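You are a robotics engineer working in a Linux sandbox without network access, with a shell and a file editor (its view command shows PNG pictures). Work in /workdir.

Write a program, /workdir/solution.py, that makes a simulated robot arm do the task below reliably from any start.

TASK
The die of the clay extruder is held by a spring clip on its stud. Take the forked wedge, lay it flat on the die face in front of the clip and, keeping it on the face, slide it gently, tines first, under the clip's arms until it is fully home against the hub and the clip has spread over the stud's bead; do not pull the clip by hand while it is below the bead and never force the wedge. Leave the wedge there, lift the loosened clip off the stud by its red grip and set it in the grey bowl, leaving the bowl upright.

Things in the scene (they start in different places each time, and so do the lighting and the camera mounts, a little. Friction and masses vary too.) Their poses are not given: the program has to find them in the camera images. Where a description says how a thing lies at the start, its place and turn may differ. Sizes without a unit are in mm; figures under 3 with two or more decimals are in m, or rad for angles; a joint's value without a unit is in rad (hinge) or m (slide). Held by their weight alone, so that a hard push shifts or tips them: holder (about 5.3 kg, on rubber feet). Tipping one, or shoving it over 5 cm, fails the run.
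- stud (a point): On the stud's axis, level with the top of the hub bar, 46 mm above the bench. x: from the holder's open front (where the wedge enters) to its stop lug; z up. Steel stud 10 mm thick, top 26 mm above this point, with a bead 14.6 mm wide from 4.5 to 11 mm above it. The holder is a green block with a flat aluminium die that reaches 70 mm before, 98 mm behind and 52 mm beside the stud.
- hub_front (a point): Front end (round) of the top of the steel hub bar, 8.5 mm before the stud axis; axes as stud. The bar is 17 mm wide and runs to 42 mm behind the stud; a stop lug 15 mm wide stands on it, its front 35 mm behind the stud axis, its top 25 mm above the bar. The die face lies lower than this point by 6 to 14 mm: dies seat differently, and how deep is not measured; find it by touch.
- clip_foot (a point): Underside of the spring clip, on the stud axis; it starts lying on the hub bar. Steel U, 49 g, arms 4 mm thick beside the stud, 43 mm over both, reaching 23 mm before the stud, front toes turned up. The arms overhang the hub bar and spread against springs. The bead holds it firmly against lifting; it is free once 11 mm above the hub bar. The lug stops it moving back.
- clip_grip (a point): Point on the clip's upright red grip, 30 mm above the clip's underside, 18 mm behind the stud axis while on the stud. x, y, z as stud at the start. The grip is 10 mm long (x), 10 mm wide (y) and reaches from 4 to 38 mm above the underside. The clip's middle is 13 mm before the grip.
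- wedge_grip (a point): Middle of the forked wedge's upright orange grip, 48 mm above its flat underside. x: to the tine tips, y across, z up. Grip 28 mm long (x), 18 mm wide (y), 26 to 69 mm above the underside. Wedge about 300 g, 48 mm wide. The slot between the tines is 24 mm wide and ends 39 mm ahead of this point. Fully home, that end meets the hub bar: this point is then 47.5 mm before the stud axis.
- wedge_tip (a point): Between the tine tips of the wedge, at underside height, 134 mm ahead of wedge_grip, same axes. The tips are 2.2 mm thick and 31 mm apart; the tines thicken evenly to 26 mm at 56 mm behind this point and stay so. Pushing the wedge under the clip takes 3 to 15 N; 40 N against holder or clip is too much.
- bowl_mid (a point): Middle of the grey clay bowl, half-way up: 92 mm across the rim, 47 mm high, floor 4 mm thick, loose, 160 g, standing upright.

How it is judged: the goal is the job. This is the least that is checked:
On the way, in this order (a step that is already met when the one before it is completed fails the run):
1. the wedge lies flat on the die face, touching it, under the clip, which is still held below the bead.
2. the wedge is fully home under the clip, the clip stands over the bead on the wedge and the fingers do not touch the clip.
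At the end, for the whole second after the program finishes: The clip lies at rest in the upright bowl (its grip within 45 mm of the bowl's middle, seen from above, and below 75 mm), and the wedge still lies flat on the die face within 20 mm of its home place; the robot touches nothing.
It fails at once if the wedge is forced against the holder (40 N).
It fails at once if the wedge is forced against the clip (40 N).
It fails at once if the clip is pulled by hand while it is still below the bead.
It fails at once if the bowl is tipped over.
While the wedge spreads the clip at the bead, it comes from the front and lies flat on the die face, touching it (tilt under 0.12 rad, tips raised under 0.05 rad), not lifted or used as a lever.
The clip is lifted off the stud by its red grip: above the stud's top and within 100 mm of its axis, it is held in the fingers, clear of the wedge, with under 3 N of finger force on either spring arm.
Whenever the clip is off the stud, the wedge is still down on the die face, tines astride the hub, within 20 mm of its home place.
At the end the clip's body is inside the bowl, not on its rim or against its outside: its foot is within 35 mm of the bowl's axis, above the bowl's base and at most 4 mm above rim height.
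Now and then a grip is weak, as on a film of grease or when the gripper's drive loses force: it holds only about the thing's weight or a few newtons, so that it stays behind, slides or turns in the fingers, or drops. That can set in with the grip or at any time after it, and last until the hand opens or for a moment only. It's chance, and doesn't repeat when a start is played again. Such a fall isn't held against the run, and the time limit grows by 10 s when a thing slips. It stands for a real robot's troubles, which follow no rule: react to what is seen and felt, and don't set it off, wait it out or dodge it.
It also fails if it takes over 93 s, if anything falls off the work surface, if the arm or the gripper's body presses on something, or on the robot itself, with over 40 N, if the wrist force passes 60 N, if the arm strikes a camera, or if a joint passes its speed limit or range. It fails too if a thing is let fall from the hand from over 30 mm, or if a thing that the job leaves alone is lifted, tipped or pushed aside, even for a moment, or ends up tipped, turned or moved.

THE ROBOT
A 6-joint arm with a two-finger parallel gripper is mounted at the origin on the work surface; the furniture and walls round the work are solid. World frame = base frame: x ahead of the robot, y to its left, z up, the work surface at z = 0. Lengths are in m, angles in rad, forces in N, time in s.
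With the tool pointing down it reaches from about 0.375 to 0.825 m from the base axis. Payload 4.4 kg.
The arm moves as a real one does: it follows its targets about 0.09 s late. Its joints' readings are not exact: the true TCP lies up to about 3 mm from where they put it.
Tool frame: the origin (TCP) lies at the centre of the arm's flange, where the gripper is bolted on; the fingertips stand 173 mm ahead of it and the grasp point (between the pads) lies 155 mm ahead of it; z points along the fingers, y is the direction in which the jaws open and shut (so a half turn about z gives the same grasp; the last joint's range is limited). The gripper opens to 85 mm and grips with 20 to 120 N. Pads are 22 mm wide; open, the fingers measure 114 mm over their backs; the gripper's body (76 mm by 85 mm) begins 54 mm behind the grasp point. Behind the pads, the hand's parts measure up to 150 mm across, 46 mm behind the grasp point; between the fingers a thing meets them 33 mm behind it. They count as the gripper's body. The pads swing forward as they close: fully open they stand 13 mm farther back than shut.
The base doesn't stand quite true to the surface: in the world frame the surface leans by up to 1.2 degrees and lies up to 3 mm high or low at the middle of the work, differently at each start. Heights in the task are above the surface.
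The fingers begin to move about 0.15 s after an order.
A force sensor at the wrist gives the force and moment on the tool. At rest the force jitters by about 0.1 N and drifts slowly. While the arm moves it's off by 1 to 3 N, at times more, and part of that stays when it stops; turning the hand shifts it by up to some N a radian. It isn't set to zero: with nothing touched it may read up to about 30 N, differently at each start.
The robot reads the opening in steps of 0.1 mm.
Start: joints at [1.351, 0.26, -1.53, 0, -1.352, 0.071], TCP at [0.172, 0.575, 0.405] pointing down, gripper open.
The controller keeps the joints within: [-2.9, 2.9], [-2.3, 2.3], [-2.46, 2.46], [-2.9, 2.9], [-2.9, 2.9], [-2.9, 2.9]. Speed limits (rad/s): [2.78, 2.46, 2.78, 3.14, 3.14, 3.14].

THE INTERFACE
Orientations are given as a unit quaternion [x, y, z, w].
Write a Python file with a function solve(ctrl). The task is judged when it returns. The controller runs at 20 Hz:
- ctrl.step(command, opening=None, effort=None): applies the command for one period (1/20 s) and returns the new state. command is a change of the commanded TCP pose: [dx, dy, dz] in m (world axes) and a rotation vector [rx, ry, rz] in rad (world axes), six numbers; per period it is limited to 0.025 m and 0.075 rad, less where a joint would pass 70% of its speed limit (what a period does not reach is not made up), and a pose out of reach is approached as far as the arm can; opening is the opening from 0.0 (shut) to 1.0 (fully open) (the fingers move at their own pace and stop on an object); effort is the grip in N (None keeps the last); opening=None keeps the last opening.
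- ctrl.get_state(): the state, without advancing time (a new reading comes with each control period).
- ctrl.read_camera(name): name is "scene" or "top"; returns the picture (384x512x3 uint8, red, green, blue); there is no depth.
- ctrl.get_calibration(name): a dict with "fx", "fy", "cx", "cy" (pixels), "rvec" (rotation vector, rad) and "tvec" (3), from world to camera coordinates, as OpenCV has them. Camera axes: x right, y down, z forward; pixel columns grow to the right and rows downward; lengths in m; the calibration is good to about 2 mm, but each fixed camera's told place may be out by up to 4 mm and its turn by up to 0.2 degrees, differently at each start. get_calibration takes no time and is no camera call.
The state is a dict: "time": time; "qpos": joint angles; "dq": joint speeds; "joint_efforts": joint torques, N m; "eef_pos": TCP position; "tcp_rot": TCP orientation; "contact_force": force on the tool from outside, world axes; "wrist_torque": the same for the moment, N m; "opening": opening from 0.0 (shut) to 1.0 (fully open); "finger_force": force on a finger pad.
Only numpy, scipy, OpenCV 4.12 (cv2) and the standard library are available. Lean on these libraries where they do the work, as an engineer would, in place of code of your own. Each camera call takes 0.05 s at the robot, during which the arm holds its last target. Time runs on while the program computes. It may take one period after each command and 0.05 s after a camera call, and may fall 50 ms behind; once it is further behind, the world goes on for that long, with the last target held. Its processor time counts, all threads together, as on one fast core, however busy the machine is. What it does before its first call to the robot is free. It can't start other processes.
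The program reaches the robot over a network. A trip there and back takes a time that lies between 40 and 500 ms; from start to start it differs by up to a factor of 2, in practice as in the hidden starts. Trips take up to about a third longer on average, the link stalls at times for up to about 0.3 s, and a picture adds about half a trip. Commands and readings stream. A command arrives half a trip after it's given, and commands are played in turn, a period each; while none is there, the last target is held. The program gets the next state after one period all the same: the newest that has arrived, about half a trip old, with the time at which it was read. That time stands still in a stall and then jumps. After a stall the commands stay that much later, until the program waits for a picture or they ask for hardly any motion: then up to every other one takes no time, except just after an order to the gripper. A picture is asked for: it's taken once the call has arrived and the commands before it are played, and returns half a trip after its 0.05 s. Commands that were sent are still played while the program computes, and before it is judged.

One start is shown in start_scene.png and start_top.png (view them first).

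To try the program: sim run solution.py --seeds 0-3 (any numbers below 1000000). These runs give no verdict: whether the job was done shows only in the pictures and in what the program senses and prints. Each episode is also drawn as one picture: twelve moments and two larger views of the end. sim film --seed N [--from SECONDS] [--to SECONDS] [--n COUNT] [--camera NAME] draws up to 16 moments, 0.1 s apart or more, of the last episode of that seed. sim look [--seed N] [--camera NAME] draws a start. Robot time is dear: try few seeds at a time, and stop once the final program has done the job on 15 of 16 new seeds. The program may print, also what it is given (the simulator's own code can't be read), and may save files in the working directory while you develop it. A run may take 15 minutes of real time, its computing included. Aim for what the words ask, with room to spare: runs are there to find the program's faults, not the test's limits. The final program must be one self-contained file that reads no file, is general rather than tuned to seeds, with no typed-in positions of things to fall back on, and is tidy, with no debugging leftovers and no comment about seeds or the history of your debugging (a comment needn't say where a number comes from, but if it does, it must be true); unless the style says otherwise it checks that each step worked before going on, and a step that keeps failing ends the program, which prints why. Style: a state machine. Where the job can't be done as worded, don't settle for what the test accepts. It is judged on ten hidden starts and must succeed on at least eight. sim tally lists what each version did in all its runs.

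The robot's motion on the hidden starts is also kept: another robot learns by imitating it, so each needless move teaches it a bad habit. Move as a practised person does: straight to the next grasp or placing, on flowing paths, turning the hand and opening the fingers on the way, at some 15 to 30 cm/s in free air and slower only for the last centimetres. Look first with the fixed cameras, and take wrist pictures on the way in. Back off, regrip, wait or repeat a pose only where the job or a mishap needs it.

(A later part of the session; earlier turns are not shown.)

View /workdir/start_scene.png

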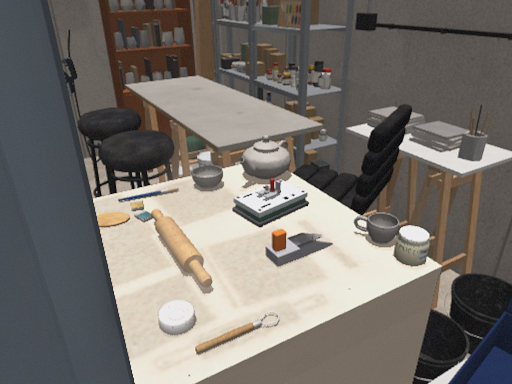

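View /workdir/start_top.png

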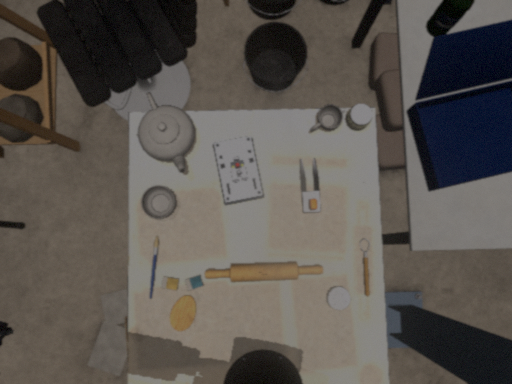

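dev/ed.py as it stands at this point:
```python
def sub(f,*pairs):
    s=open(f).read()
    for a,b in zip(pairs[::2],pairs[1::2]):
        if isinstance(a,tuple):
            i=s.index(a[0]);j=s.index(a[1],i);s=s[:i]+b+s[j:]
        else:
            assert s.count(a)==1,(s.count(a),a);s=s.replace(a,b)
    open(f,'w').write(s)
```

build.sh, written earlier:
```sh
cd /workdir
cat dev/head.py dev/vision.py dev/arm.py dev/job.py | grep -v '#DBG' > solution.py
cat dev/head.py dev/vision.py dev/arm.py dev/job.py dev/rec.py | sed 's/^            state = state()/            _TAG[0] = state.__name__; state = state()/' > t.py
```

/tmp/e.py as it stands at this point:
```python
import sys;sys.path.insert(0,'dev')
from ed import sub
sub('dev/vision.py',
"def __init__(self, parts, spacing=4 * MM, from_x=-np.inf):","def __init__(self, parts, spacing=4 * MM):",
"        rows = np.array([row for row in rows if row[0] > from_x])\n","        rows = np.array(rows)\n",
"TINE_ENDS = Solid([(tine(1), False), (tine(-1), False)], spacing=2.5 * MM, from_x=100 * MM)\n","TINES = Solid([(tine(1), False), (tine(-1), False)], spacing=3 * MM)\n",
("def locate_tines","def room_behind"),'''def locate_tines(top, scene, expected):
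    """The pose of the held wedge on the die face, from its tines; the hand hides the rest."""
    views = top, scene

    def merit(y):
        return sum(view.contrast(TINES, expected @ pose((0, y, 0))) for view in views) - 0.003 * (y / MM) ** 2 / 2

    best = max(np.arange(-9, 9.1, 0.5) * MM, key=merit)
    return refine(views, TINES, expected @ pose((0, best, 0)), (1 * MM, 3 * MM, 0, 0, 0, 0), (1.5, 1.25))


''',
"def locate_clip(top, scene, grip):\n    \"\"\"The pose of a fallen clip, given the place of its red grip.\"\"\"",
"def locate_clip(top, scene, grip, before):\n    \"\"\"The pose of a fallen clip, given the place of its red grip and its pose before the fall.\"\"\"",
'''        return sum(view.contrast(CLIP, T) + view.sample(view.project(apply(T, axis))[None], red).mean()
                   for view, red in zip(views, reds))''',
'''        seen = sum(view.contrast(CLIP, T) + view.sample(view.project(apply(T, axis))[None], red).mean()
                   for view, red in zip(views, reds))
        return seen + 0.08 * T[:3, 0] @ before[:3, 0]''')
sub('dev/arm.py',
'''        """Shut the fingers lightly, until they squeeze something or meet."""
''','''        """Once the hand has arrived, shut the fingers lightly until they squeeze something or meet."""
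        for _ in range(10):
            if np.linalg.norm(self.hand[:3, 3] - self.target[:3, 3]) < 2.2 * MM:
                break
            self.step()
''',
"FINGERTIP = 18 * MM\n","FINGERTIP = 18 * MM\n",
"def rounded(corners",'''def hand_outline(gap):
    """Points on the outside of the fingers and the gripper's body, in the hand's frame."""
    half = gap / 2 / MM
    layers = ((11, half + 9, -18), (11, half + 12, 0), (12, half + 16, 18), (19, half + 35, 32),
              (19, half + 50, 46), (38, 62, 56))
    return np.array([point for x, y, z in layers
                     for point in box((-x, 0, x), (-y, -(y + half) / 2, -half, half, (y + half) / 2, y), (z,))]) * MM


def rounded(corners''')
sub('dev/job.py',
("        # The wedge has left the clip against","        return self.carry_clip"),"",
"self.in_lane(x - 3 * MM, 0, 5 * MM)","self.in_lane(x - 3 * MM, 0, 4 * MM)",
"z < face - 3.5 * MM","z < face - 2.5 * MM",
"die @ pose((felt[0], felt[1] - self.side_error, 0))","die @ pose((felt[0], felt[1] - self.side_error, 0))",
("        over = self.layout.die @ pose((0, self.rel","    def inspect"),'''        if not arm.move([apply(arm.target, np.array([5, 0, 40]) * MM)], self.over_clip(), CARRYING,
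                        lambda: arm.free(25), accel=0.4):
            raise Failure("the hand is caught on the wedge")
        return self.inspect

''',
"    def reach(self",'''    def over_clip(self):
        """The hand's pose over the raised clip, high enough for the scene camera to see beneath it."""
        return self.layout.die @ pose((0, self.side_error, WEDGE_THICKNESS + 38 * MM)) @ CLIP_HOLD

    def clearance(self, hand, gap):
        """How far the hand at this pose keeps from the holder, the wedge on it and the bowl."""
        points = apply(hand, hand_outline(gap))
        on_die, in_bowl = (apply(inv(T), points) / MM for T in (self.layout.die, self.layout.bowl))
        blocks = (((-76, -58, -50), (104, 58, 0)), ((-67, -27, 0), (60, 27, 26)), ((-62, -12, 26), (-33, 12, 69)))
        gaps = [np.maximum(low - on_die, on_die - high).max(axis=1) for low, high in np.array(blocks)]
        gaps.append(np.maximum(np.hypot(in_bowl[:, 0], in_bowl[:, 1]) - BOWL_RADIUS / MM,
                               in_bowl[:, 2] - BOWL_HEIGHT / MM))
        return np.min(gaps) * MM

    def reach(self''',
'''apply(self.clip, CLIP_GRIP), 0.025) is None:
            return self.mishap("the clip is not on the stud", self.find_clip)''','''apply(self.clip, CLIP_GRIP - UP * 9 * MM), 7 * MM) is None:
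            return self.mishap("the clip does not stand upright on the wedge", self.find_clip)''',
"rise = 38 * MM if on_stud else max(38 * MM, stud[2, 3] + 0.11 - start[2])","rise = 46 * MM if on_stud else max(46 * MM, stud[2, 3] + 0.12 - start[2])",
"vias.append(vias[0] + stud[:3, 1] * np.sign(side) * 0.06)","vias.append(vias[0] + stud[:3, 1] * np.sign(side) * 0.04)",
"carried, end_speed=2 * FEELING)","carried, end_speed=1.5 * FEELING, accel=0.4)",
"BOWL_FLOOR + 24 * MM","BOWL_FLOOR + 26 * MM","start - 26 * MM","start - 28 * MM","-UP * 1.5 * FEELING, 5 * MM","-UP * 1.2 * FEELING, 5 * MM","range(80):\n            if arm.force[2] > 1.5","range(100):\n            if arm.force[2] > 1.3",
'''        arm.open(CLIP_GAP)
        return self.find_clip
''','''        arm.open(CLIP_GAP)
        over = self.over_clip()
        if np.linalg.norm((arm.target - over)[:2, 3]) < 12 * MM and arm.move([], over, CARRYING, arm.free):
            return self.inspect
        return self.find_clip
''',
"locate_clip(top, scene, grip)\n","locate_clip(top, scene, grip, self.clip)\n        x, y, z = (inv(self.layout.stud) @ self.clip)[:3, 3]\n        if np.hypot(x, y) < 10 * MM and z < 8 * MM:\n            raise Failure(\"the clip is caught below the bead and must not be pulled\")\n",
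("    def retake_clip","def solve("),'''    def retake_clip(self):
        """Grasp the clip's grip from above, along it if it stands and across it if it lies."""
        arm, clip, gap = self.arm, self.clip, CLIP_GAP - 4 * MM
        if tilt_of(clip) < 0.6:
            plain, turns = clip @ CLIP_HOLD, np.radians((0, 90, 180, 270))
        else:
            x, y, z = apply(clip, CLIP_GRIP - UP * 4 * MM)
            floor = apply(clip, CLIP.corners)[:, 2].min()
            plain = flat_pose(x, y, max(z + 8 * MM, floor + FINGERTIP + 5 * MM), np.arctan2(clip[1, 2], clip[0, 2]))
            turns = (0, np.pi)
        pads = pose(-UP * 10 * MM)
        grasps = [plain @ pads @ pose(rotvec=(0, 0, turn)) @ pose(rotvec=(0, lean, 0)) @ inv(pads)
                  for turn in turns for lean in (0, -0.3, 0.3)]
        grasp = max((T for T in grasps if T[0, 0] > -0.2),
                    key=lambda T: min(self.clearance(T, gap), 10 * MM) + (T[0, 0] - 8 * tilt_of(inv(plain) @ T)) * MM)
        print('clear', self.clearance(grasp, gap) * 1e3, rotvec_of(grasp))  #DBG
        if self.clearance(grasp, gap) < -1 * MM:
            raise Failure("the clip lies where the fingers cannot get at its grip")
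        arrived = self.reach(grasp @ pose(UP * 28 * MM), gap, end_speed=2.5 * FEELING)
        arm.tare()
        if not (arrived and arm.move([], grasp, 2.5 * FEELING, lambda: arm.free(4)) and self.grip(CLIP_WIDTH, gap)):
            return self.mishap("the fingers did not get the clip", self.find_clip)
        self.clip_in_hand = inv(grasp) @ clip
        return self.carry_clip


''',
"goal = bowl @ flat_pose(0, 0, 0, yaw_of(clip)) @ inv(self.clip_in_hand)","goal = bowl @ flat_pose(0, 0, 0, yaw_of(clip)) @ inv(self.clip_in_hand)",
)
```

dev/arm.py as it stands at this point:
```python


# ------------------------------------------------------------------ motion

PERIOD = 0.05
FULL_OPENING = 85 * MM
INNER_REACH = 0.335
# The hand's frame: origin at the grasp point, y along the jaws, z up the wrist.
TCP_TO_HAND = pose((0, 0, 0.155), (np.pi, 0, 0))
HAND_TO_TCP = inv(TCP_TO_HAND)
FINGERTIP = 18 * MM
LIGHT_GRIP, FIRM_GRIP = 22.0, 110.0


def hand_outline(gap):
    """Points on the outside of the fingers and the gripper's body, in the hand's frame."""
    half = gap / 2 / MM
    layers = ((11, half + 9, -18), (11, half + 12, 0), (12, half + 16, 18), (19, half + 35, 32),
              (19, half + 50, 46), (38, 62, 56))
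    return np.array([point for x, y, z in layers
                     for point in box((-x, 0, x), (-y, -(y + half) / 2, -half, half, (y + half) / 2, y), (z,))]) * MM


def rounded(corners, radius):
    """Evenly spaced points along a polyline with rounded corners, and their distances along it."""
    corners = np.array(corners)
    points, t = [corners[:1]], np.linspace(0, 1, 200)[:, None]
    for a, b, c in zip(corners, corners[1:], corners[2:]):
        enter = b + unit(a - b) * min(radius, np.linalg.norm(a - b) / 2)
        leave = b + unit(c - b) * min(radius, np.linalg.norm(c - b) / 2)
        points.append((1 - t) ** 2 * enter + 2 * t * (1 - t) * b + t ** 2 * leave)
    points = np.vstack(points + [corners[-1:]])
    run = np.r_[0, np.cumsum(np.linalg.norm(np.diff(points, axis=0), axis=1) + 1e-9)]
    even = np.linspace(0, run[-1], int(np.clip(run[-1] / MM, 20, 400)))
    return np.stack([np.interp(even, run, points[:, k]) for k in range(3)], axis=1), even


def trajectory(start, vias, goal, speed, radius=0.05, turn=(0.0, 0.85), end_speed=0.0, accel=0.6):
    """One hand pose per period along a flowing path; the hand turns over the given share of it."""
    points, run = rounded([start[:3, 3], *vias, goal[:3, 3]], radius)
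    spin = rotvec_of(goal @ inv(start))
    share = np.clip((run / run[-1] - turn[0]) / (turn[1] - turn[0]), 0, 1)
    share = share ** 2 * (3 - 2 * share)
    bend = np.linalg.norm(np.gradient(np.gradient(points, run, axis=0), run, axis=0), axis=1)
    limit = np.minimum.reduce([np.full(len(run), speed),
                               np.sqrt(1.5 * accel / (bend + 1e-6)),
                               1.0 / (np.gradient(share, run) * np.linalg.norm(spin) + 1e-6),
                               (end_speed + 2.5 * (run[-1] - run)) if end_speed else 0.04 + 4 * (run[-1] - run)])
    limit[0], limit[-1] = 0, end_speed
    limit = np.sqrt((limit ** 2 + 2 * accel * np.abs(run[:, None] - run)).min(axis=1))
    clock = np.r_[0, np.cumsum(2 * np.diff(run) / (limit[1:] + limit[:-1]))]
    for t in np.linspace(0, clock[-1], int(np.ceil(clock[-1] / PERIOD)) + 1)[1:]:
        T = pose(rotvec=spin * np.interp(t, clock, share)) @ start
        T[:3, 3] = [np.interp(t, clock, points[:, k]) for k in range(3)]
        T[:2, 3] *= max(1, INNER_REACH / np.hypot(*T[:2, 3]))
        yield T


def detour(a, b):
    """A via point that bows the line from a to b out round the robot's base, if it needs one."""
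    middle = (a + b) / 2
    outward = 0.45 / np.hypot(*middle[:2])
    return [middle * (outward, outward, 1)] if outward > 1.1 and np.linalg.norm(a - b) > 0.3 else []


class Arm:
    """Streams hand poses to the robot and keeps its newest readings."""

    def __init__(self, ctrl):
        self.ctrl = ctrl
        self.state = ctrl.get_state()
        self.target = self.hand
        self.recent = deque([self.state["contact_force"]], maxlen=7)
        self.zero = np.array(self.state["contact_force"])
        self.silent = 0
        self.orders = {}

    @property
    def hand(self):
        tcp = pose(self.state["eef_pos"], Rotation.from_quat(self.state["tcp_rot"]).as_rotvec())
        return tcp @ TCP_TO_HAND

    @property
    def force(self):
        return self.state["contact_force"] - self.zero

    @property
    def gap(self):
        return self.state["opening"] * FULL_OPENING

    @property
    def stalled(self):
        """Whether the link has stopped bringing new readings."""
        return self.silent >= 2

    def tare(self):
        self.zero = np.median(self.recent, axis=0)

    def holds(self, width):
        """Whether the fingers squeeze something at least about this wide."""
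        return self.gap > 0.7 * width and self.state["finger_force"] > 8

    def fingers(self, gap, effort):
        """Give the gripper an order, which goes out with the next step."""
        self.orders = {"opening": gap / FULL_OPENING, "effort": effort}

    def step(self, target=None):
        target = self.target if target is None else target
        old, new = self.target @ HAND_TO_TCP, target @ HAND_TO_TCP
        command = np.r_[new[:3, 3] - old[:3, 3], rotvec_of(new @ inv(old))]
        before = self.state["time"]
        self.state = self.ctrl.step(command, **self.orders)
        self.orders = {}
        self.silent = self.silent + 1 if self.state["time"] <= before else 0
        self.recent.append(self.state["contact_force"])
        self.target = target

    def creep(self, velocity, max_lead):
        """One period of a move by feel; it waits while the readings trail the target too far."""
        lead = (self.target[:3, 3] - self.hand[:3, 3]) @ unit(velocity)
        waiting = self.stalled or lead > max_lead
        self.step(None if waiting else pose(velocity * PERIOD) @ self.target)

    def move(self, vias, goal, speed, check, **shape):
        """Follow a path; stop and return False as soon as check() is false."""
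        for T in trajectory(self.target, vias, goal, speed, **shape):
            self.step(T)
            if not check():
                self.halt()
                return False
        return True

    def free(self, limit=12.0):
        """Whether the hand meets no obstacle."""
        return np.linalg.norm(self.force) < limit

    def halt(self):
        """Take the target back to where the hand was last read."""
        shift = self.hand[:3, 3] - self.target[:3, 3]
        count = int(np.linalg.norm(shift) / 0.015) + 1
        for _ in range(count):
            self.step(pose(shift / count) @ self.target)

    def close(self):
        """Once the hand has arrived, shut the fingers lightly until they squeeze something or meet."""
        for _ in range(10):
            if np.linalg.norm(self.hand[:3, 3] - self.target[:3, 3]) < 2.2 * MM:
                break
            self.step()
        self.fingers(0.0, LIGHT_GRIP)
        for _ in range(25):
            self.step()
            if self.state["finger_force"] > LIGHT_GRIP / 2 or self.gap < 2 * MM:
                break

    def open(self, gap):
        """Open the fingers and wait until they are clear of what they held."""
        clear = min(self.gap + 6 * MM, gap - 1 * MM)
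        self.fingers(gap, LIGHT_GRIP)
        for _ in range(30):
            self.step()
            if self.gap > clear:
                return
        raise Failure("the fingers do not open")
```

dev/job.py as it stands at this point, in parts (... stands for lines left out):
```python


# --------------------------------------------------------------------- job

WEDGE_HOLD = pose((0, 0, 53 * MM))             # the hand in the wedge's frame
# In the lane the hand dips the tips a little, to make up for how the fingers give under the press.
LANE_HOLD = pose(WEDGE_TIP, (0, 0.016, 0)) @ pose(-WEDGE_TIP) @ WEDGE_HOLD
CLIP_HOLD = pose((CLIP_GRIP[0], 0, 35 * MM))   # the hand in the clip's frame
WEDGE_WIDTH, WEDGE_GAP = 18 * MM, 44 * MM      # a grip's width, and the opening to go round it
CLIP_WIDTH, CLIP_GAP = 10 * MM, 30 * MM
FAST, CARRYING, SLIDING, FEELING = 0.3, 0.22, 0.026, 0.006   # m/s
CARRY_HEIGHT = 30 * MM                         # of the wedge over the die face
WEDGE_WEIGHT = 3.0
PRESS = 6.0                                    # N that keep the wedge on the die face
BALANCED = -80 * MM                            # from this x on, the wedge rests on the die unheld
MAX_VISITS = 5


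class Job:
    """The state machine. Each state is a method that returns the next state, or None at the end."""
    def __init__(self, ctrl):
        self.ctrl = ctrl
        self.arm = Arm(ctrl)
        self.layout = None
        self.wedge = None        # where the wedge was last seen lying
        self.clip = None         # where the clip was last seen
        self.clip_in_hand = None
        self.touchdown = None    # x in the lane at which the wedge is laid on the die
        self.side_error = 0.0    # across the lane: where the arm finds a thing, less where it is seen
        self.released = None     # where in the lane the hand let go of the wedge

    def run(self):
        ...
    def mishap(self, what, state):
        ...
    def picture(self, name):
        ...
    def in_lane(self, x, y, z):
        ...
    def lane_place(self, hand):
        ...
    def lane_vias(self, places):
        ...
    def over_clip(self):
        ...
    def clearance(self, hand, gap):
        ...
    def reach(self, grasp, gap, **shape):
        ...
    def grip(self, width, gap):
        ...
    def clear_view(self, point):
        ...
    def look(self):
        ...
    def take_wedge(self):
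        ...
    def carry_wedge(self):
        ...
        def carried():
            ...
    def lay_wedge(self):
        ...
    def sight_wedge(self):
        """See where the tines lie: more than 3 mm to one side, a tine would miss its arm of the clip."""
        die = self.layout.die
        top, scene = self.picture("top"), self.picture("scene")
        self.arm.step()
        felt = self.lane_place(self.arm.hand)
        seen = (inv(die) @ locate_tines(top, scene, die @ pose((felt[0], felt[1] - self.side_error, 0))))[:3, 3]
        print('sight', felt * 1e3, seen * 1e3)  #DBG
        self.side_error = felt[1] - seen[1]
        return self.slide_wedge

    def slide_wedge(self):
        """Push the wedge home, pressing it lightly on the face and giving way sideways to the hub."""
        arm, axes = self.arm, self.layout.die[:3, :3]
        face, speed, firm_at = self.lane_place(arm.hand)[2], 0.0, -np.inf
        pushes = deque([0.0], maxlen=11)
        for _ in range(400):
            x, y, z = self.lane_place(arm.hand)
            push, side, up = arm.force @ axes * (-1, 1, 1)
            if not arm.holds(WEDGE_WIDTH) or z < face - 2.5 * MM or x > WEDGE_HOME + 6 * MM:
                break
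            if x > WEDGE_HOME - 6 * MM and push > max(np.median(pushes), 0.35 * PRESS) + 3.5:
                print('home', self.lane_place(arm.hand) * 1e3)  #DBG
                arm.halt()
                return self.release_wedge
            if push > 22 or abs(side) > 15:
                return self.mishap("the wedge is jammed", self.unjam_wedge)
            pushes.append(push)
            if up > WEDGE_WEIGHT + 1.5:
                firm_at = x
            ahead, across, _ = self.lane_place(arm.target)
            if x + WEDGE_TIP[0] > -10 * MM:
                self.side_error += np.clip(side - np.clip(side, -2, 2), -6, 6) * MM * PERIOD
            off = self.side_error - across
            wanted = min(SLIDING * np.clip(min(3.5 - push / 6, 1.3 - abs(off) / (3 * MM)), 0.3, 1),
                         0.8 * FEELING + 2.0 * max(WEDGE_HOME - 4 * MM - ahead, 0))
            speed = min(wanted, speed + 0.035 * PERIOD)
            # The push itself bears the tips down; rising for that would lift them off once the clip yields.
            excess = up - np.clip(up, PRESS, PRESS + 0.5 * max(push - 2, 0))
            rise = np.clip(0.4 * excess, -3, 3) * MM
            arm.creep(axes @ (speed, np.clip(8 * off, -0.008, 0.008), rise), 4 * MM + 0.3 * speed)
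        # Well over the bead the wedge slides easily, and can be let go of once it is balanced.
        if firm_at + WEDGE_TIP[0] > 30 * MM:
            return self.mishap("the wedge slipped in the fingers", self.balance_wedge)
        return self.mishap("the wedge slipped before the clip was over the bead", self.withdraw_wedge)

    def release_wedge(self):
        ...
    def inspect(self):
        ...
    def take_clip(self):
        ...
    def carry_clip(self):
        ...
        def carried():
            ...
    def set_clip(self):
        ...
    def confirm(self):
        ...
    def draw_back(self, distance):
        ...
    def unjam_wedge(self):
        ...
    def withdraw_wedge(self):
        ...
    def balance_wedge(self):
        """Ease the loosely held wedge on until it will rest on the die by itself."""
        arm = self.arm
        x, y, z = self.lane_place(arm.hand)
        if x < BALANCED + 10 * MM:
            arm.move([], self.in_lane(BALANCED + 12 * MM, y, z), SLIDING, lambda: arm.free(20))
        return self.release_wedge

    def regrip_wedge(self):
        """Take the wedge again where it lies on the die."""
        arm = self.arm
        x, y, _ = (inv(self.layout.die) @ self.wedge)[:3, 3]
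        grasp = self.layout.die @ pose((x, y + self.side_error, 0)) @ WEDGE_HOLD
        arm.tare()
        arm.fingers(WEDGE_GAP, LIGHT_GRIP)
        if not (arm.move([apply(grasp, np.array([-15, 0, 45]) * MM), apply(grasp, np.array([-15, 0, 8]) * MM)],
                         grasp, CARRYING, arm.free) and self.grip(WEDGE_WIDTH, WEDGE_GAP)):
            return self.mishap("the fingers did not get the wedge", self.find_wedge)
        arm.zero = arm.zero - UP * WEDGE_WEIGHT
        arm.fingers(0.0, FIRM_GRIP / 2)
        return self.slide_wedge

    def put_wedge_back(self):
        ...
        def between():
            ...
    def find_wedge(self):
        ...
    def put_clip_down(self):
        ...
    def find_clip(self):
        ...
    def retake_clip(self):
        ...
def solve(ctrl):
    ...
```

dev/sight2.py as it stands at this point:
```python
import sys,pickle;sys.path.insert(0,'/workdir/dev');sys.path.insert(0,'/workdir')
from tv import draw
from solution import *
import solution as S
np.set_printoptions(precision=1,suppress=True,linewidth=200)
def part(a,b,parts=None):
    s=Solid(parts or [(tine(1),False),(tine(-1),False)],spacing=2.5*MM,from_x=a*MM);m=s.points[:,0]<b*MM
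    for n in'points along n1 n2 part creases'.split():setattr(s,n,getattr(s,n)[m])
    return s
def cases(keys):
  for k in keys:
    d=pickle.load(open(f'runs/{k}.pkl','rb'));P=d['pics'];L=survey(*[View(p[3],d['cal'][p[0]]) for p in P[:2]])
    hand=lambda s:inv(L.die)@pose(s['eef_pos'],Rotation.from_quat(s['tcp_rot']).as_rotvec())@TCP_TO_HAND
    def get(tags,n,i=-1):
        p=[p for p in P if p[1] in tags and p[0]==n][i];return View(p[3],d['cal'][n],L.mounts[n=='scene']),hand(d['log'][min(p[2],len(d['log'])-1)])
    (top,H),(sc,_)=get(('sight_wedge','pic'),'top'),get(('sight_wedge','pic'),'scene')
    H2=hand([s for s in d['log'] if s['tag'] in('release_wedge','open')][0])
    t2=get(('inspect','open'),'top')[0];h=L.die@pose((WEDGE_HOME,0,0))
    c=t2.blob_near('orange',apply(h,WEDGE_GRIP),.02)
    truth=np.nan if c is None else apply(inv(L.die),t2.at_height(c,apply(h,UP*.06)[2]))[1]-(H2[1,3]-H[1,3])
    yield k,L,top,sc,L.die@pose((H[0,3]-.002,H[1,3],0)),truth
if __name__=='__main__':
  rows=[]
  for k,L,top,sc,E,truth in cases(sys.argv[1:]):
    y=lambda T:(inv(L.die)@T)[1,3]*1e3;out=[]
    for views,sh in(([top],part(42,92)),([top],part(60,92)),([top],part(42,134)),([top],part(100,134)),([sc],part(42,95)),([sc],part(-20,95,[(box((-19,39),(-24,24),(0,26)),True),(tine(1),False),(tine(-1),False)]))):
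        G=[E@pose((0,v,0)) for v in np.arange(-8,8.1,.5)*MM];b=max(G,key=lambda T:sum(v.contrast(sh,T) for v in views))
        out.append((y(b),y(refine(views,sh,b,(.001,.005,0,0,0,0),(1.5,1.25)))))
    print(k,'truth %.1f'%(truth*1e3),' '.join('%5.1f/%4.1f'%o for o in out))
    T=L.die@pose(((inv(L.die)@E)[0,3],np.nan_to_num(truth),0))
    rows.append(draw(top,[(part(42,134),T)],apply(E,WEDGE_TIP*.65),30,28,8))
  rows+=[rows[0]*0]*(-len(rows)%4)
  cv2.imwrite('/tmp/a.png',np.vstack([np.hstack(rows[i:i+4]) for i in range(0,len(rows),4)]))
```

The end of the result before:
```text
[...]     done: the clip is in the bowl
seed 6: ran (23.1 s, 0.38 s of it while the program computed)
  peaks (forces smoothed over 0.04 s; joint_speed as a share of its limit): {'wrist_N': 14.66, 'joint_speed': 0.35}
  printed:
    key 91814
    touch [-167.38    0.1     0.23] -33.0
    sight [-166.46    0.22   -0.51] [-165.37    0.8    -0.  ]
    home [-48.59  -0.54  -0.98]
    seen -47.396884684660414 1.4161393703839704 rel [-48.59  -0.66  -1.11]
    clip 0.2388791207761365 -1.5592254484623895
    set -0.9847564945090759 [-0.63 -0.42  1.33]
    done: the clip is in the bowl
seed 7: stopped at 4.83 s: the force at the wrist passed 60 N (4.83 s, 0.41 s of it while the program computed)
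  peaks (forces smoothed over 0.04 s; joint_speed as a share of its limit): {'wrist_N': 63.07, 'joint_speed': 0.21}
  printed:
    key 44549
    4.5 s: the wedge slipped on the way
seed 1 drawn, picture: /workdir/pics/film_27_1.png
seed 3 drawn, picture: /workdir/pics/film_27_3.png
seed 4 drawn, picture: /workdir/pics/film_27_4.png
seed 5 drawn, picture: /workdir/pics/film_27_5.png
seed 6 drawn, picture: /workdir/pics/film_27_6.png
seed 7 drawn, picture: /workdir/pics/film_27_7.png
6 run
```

```bash
cd /workdir; python3 dev/sight2.py 35949 08561 04669 50261 91814; python3 dev/plot.py 35949 3 21 /tmp/p.png; sim film --seed 7 --from 3.3 --to 4.9 --n 12; python3 - <<'E'
import pickle,numpy as np
np.set_printoptions(precision=2,suppress=True,linewidth=200)
L=pickle.load(open('runs/44549.pkl','rb'))['log'];z=L[-25]['contact_force'];m=L[-25]['wrist_torque']
for s in L[-25:]:print(s['tag'],round(s['time'],2),s['eef_pos']*1e3,s['cmd'][:3]*1e3,s['contact_force']-z,s['wrist_torque']-m,round(s['opening']*85,1),round(s['finger_force'],1),s['op'])
E
```

View /tmp/a.png

View /tmp/p.png

View /workdir/pics/film_27_7.png

```text
picture: /workdir/pics/part_3_7.png
take_wedge 3.59 [428.46 288.91 212.11] [0. 0. 0.] [0. 0. 0.] [0. 0. 0.] 44.0 0.0 None
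take_wedge 3.64 [428.43 288.93 212.08] [0. 0. 0.] [-0.19  0.27 -0.08] [ 0.01 -0.01 -0.  ] 40.4 0.0 None
take_wedge 3.69 [428.42 288.98 212.1 ] [0. 0. 0.] [-0.09  0.04 -0.01] [0. 0. 0.] 33.2 0.0 None
take_wedge 3.74 [428.37 289.   212.07] [0. 0. 0.] [-0.21  0.2  -0.02] [ 0.01  0.   -0.  ] 25.8 0.0 None
take_wedge 3.79 [428.35 289.02 212.07] [0. 0. 0.] [-0.63 -0.93  1.52] [-0.1  -0.01 -0.02] 18.4 1.5 None
take_wedge 3.84 [428.4  289.04 212.13] [0. 0. 0.] [ 1.5   0.61 10.04] [-0.06 -0.4   0.03] 17.8 22.9 None
carry_wedge 3.89 [428.41 289.02 212.12] [ 0.   -0.02  0.86] [ 1.36  0.84 10.61] [-0.03 -0.38  0.03] 17.8 22.9 None
carry_wedge 3.94 [428.39 289.03 212.12] [ 0.01 -0.05  2.08] [ 1.44  0.99 10.46] [-0.04 -0.39  0.03] 17.8 22.9 None
carry_wedge 3.99 [428.33 289.   212.04] [ 0.01 -0.09  3.67] [ 0.22 -0.53 -1.66] [-0.13  0.01 -0.03] 17.7 22.8 None
carry_wedge 4.04 [428.34 289.03 212.12] [ 0.02 -0.13  5.13] [-0.34 -0.14 -2.64] [-0.1   0.04 -0.01] 17.7 22.7 None
carry_wedge 4.09 [428.47 289.08 212.81] [ 0.02 -0.16  6.6 ] [ 0.51  0.62 -3.13] [ 0.02 -0.06 -0.02] 17.7 22.2 None
carry_wedge 4.14 [427.75 288.54 214.81] [ 0.03 -0.2   8.06] [ 0.02 -0.08 -2.61] [ 0.06 -0.07  0.03] 17.7 20.7 None
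carry_wedge 4.19 [426.51 287.54 218.4 ] [ 0.03 -0.24  9.52] [ 0.07 -0.29 -2.55] [ 0.11 -0.04  0.01] 17.7 18.1 0.0
carry_wedge 4.24 [425.31 286.64 223.96] [-0.56 -1.1   9.31] [ 0.23  0.3  -2.59] [ 0.14 -0.04  0.01] 17.7 14.9 None
carry_wedge 4.28 [424.42 285.98 230.09] [-1.61 -2.57  7.57] [-0.02  0.07 -2.29] [ 0.12 -0.02  0.02] 17.7 12.1 None
carry_wedge 4.34 [423.78 285.53 240.89] [-2.61 -3.98  6.12] [-0.03 -0.53 -1.65] [-0.08 -0.    0.01] 17.7 8.0 None
carry_wedge 4.39 [423.43 285.27 251.19] [-3.72 -5.56  4.88] [ 0.32 -0.05  0.15] [ 0.02 -0.02  0.01] 14.7 0.0 None
carry_wedge 4.44 [422.8  284.69 261.22] [  1.3    4.82 -12.15] [ 1.01  0.27 -0.93] [0.01 0.01 0.  ] 6.7 0.0 None
carry_wedge 4.49 [422.35 283.42 270.95] [  1.3    4.82 -12.15] [-0.08  0.08  0.69] [-0.01  0.01 -0.  ] 0.5 0.0 None
put_wedge_back 4.54 [421.99 282.32 277.58] [0. 0. 0.] [ 0.03 -0.47  2.9 ] [-0.03 -0.02 -0.01] 0.0 0.0 0.5176470588235293
put_wedge_back 4.58 [422.24 282.56 278.12] [0. 0. 0.] [-0.78 -0.47  2.35] [-0.06  0.04 -0.  ] 0.0 0.0 None
put_wedge_back 4.64 [423.71 284.25 272.4 ] [0. 0. 0.] [0.36 1.   0.75] [ 0.07 -0.07 -0.01] 0.0 0.0 None
put_wedge_back 4.69 [423.43 284.34 264.23] [0. 0. 0.] [ 0.26 -0.11  0.47] [ 0.03 -0.01 -0.  ] 0.0 0.0 None
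put_wedge_back 4.74 [422.49 283.64 255.69] [0. 0. 0.] [-0.09  0.07 -0.65] [-0.01 -0.   -0.01] 3.6 0.0 None
put_wedge_back 4.79 [421.67 283.   248.91] [0. 0. 0.] [-0.71  0.42 -0.49] [ 0.    0.01 -0.  ] 10.8 0.0 None
Traceback (most recent call last):
  File "/workdir/dev/sight2.py", line 26, in <module>
    for views,sh in(([top],part(42,92)),([top],part(60,92)),([top],part(42,134)),([top],part(100,134)),([sc],part(42,95)),([sc],part(-20,95,[(box((-19,39),(-24,24),(0,26)),True),(tine(1),False),(tine(-1),False)]))):
                           ~~~~^^^^^^^
  File "/workdir/dev/sight2.py", line 7, in part
    s=Solid(parts or [(tine(1),False),(tine(-1),False)],spacing=2.5*MM,from_x=a*MM);m=s.points[:,0]<b*MM
TypeError: Solid.__init__() got an unexpected keyword argument 'from_x'
```

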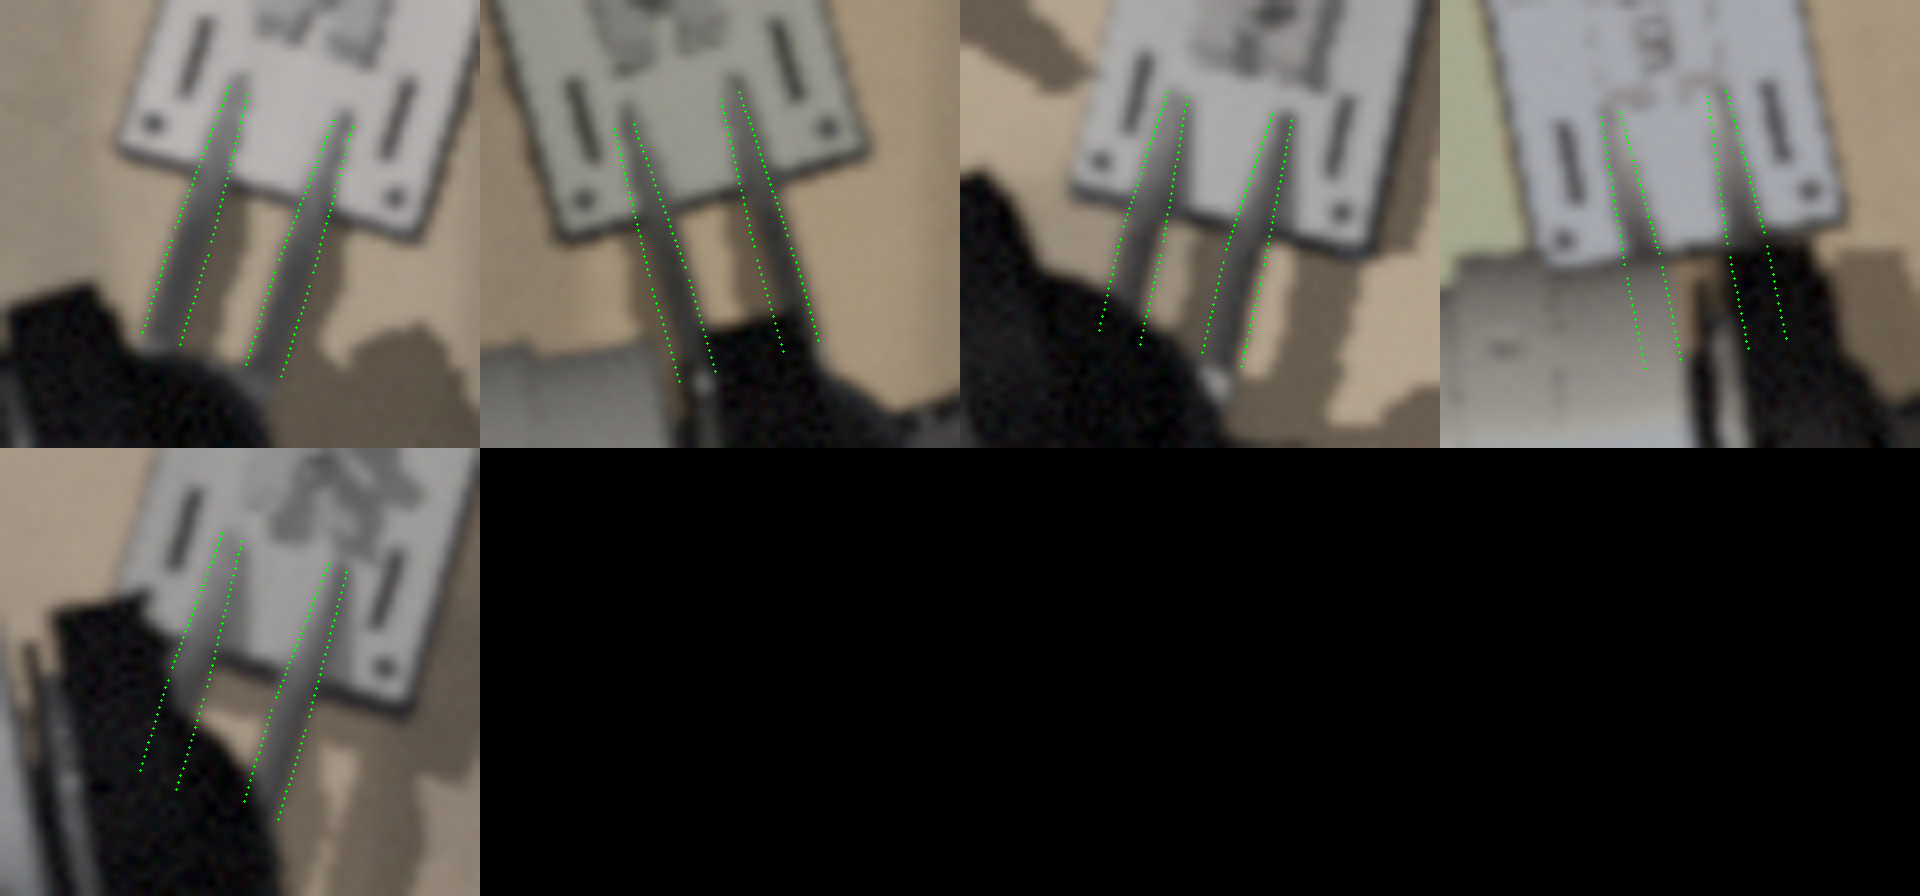

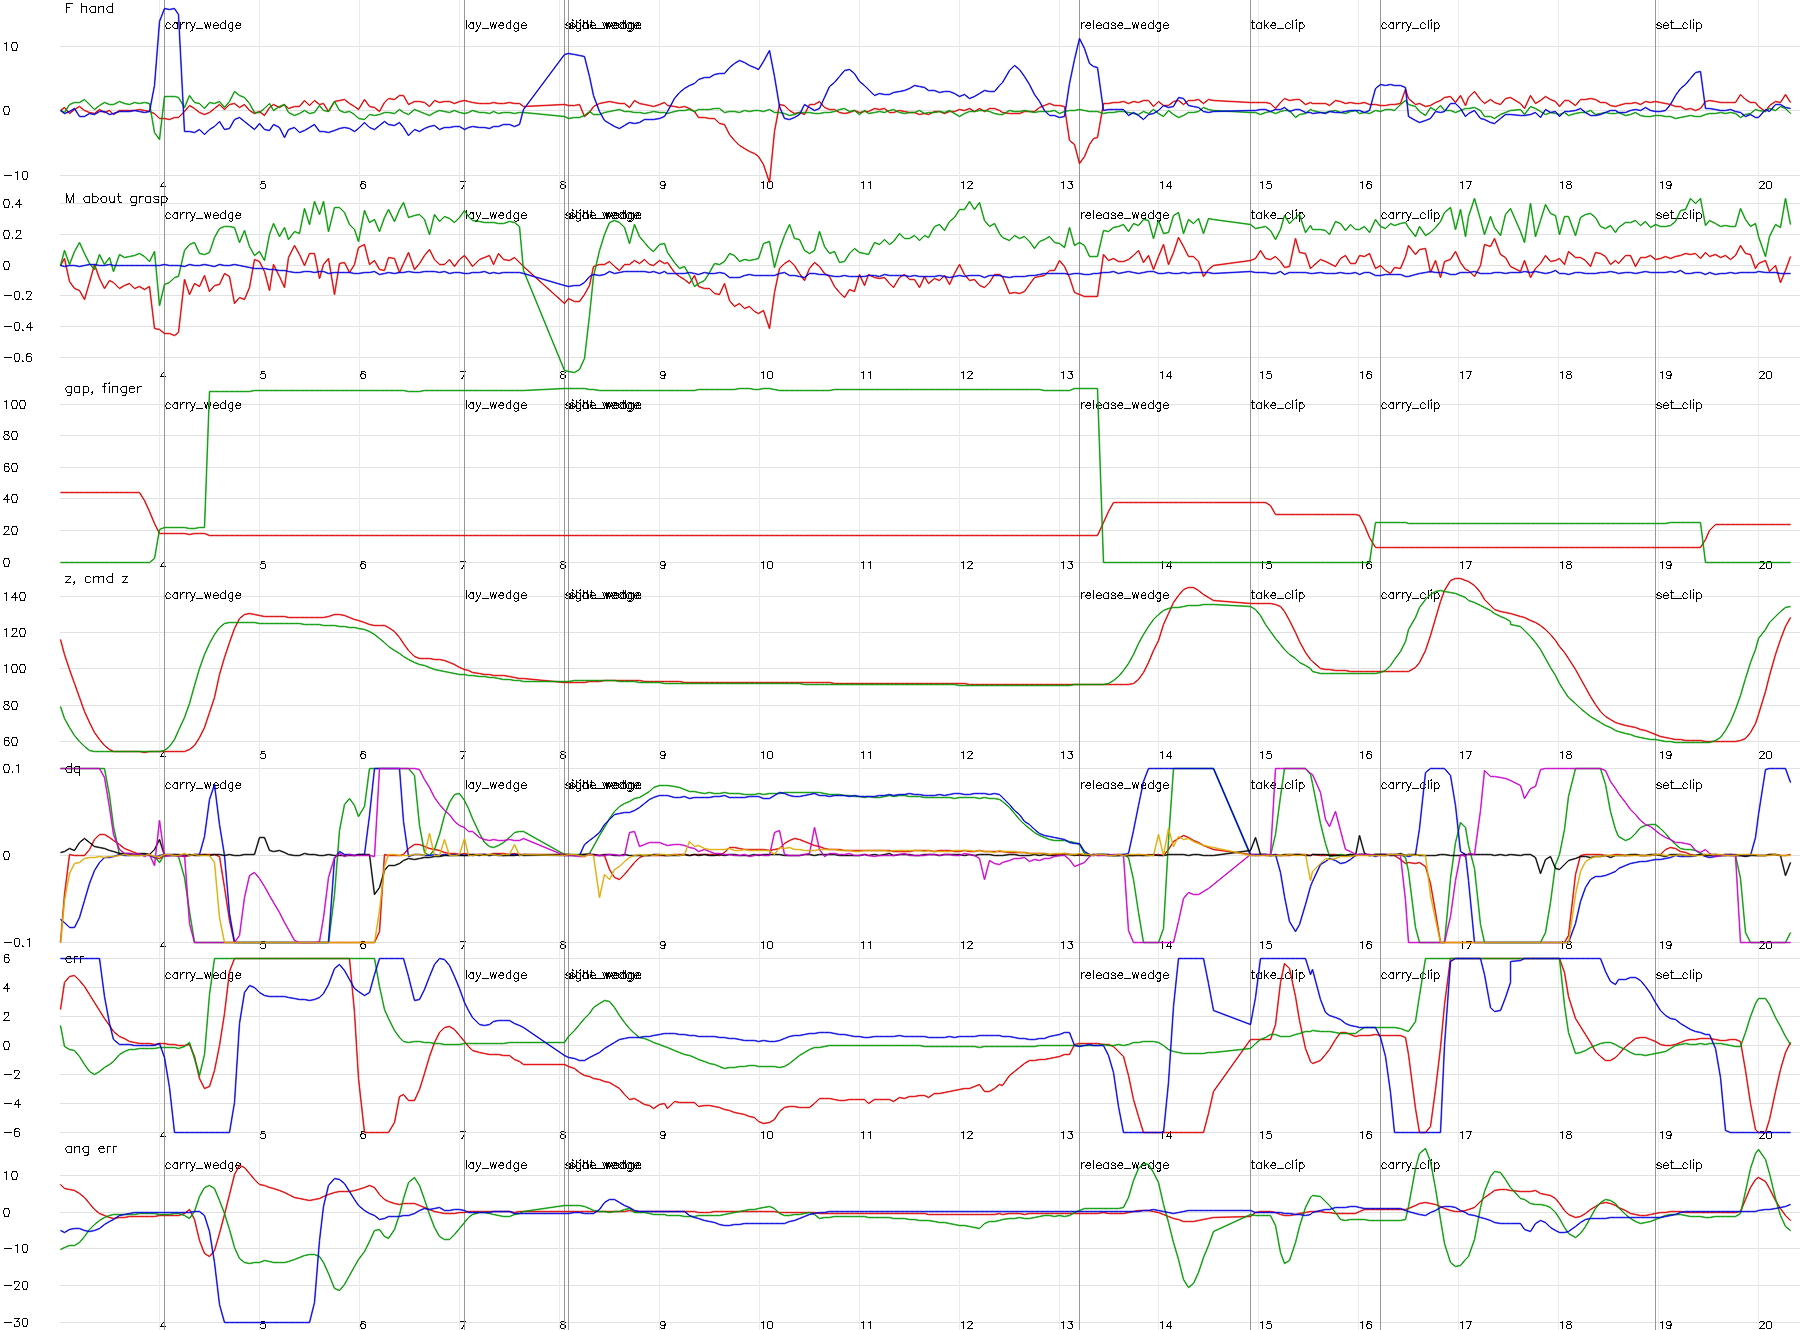

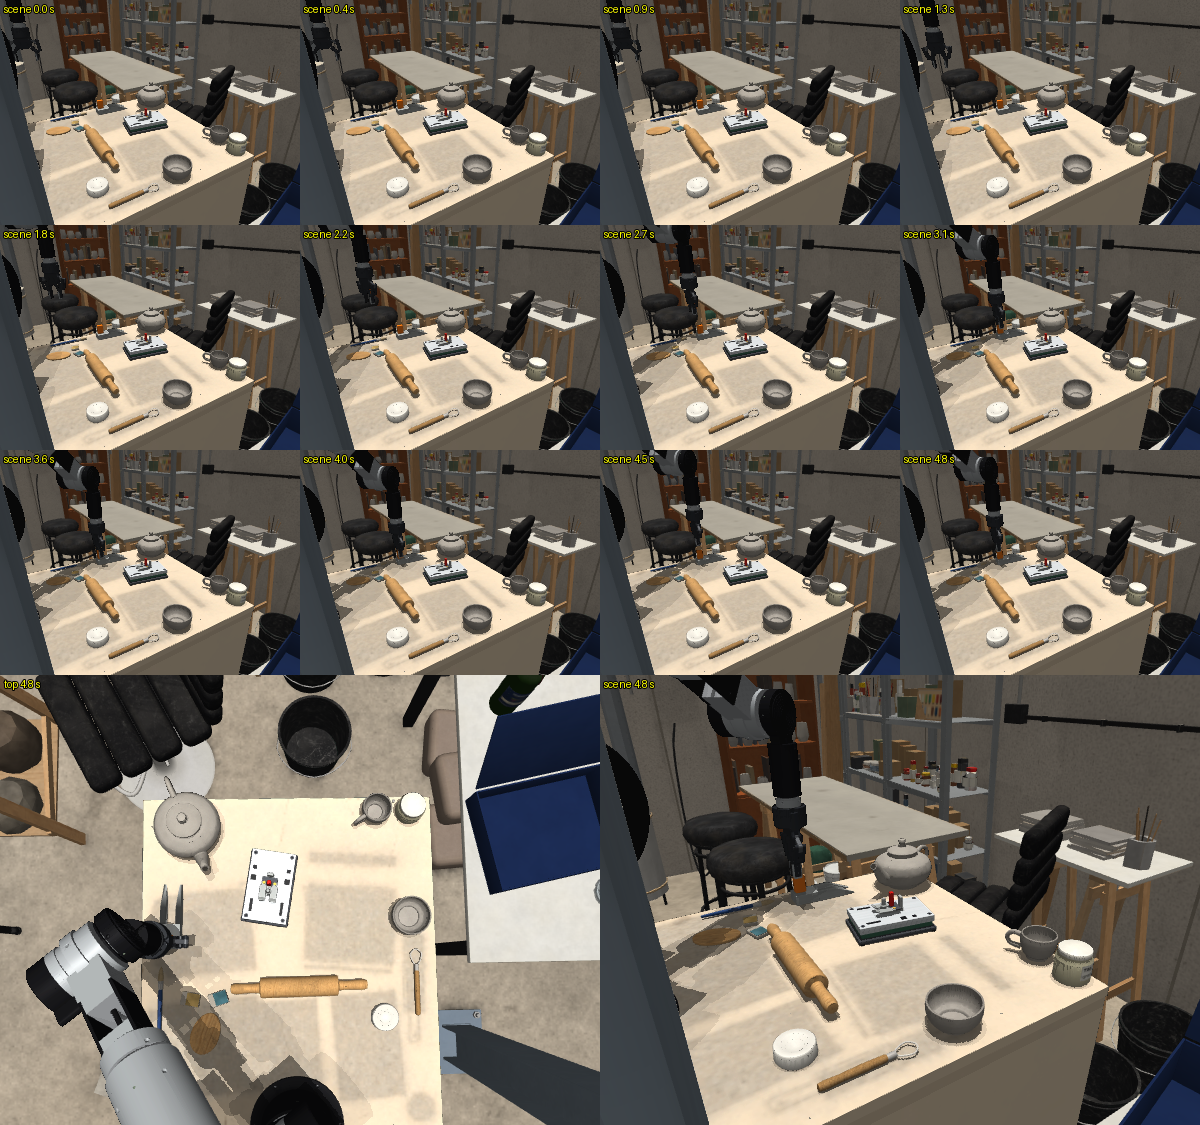

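```bash
cd /workdir; cat > /tmp/e.py <<'E'
import sys;sys.path.insert(0,'dev')
from ed import sub
sub('dev/vision.py',"(1 * MM, 3 * MM, 0, 0, 0, 0), (1.5, 1.25))","(3 * MM, 3 * MM, 0, 0, 0, 0), (2, 1.5, 1.25))")
sub('dev/arm.py',
'''            if not check():
                self.halt()
                return False''','''            if not check():
                if not self.free(6):
                    self.halt()
                return False''',
'"""Take the target back to where the hand was last read."""','"""Stop pressing on: take the target back to where the hand was last read."""')
sub('dev/job.py',
"(0, 0.016, 0)","(0, 0.022, 0)","PRESS = 6.0","PRESS = 6.5",
"self.in_lane(x - 3 * MM, 0, 4 * MM)","self.in_lane(x - 3 * MM, 0, 5 * MM)",
"        self.released = None ","        self.home = WEDGE_HOME   # x in the lane at which the arm should find the wedge home\n        self.released = None ",
"        self.side_error = felt[1] - seen[1]\n","        self.side_error, self.home = felt[1] - seen[1], WEDGE_HOME + felt[0] - seen[0]\n",
"x > WEDGE_HOME + 6 * MM","x > self.home + 6 * MM","x > WEDGE_HOME - 6 * MM and","x > self.home - 7 * MM and","max(WEDGE_HOME - 4 * MM - ahead, 0)","max(self.home - 3 * MM - ahead, 0)",
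"rise = np.clip(0.4 * excess, -3, 3) * MM","rise = np.clip(min(0.45 * excess, 0.2 * excess), -3, 3) * MM",
"        arm.zero = arm.zero - UP * WEDGE_WEIGHT\n","        self.home = WEDGE_HOME\n        arm.zero = arm.zero - UP * WEDGE_WEIGHT\n",
"x, y, z = self.lane_place(arm.hand)\n            push","x, _, z = self.lane_place(arm.hand)\n            push",
)
sub('dev/sight2.py',",from_x=a*MM);m=s.points[:,0]<b*MM",");m=(s.points[:,0]<b*MM)&(s.points[:,0]>a*MM)",
"    print(k,'truth","    W=inv(L.die)@locate_tines(top,sc,E@pose((.002,0,0)));print('USED y %.1f dx %.1f'%(W[1,3]*1e3,(W[0,3]-(inv(L.die)@E)[0,3]-.002)*1e3),end=' ')\n    print(k,'truth")
E
python3 /tmp/e.py; sh dev/build.sh; python3 dev/sight2.py 42875 29759 11900 13299 35949 08561 04669 50261 91814
cat > dev/inj.py <<'E'

# key: (state, step in state, gap mm, steps, stays weak until the hand opens)
def _inject(s, opening, effort):
    f=_PLAN.get(s.key)
    if not f: return opening, effort
    d=s.__dict__.setdefault('inj',dict(n=0,on=0,done=False))
    if d['done']: return opening, effort
    if d['on']==0 and _TAG[0]==f[0]: d['n']+=1
    if d['n']>=f[1]:
        d['on']+=1
        if opening is not None and opening>0: d['done']=True; return opening, effort
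        if d['on']==1: print('INJECT',f,s.log[-1]['time']); return f[2]/85, 20.
        if d['on']>f[3]: d['done']=True; return 0., (110. if f[2]>14 and 'wedge' in f[0] else 22.)
        return None, None
    return opening, effort
E
cat dev/inj.py >> t.py; cat >> t.py <<'E'
_PLAN={'44549':('carry_wedge',1,20,30),'35949':('carry_wedge',30,26,6),'04669':('carry_clip',24,16,5),'50261':('carry_clip',1,12,30)}
E
sim run t.py --seeds 7,1,4,5
```

```text
USED y -0.2 dx 0.8 42875 truth -0.4  -0.2/-0.4  -0.2/-0.4  -0.2/-0.4  -0.7/-0.4   1.8/ 1.3   0.8/ 0.9
USED y 2.9 dx -2.3 29759 truth 3.6  -7.5/-8.6  -7.5/-8.5   1.5/ 3.1   0.5/ 1.2   4.0/ 2.6   3.5/ 2.8
USED y 0.4 dx -2.4 11900 truth 0.6   0.6/-0.2   0.1/-0.4   0.6/ 0.3   0.6/ 0.6   1.1/ 0.6   0.6/ 0.5
USED y -0.1 dx -1.7 13299 truth 1.0   0.9/ 1.4   0.9/ 1.4  -1.1/ 0.3  -2.6/-1.6  -0.1/-0.4  -0.6/-1.1
USED y 3.5 dx 1.8 35949 truth 4.5   4.2/ 4.1   3.2/ 3.5   3.7/ 3.5   3.2/ 2.9   4.2/ 3.3   4.2/ 3.1
USED y 0.7 dx -2.4 08561 truth 2.5  -8.0/-11.8  -8.0/-9.6   1.5/ 1.0   1.0/ 1.0   1.0/ 0.5   0.5/ 0.2
USED y 0.4 dx -0.0 04669 truth 0.9  -2.2/-0.4  -0.2/ 0.0   0.3/ 0.2   0.3/ 0.3   2.8/ 1.7   3.3/ 1.9
USED y 2.0 dx -1.4 50261 truth 2.3  -2.7/-1.5  -1.2/-1.3   1.8/ 2.0   1.8/ 2.4   2.8/ 2.5   2.3/ 1.9
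USED y 0.8 dx 1.0 91814 truth 1.2   0.2/ 0.2   0.2/ 0.3   0.7/ 0.4   0.7/ 0.6   4.2/ 3.3   3.2/ 2.9
seed 7: stopped at 5.58 s: the force at the wrist passed 60 N (5.58 s, 0.35 s of it while the program computed)
  peaks (forces smoothed over 0.04 s; joint_speed as a share of its limit): {'wrist_N': 60.02, 'joint_speed': 0.21}
  printed:
    key 44549
    INJECT ('carry_wedge', 1, 20, 30) 3.7833
    4.0 s: the wedge slipped on the way
seed 1: ran (10.43 s, 0.88 s of it while the program computed)
  peaks (forces smoothed over 0.04 s; joint_speed as a share of its limit): {'wrist_N': 15.98, 'joint_speed': 0.33}
  printed:
    key 35949
    INJECT ('carry_wedge', 30, 26, 6) 5.4583
    5.8 s: the wedge slipped on the way
    found [-141.92   63.53  -13.17] [-1.59  0.01 -0.04]
    stopped: the wedge has fallen on its side
seed 4: ran (32.05 s, 0.58 s of it while the program computed)
  peaks (forces smoothed over 0.04 s; joint_speed as a share of its limit): {'wrist_N': 15.71, 'joint_speed': 0.24}
  printed:
    key 04669
    touch [-165.8    -0.08   -0.47] -33.0
    sight [-164.73   -0.     -1.78] [-163.54    0.2     0.  ]
    home [-48.31  -0.33  -1.44]
    seen -47.414907762275085 0.8208402668569981 rel [-48.23  -0.38  -1.48]
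    clip 0.7206360119618171 -1.693530739309515
    INJECT ('carry_clip', 24, 16, 5) 18.15
    18.4 s: the clip slipped or caught on the way
    found clip [ -85.58 -105.17  -34.09] [-0.04 -0.   -0.11]
    clear 17.10970513713582 [-0.04 -0.   -0.11]
    set -0.6715667782896256 [-0.5  -0.12  1.49]
    done: the clip is in the bowl
seed 5: ran (27.17 s, 0.4 s of it while the program computed)
  peaks (forces smoothed over 0.04 s; joint_speed as a share of its limit): {'wrist_N': 40.5, 'joint_speed': 0.24}
  printed:
    key 50261
    touch [-165.7     0.14   -0.82] -33.0
    sight [-164.86    0.15   -1.84] [-165.43    1.81    0.  ]
    home [-47.59  -1.39  -1.75]
    seen -46.588550414300876 1.637520117907236 rel [-47.48  -1.45  -1.81]
    clip 0.074651753167565 -2.725786293885868
    INJECT ('carry_clip', 1, 12, 30) 17.1
    17.4 s: the clip slipped or caught on the way
    seen -46.587997006784065 1.6495293736129706 rel [-47.48  -1.45  -1.81]
    clip 0.49745520790567266 -3.0080212719837753
    set -1.4940214548126232 [-0.13 -0.74  1.45]
    done: the clip is in the bowl
seed 1 drawn, picture: /workdir/pics/film_31_1.png
seed 4 drawn, picture: /workdir/pics/film_31_4.png
seed 5 drawn, picture: /workdir/pics/film_31_5.png
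seed 7 drawn, picture: /workdir/pics/film_31_7.png
4 run
```

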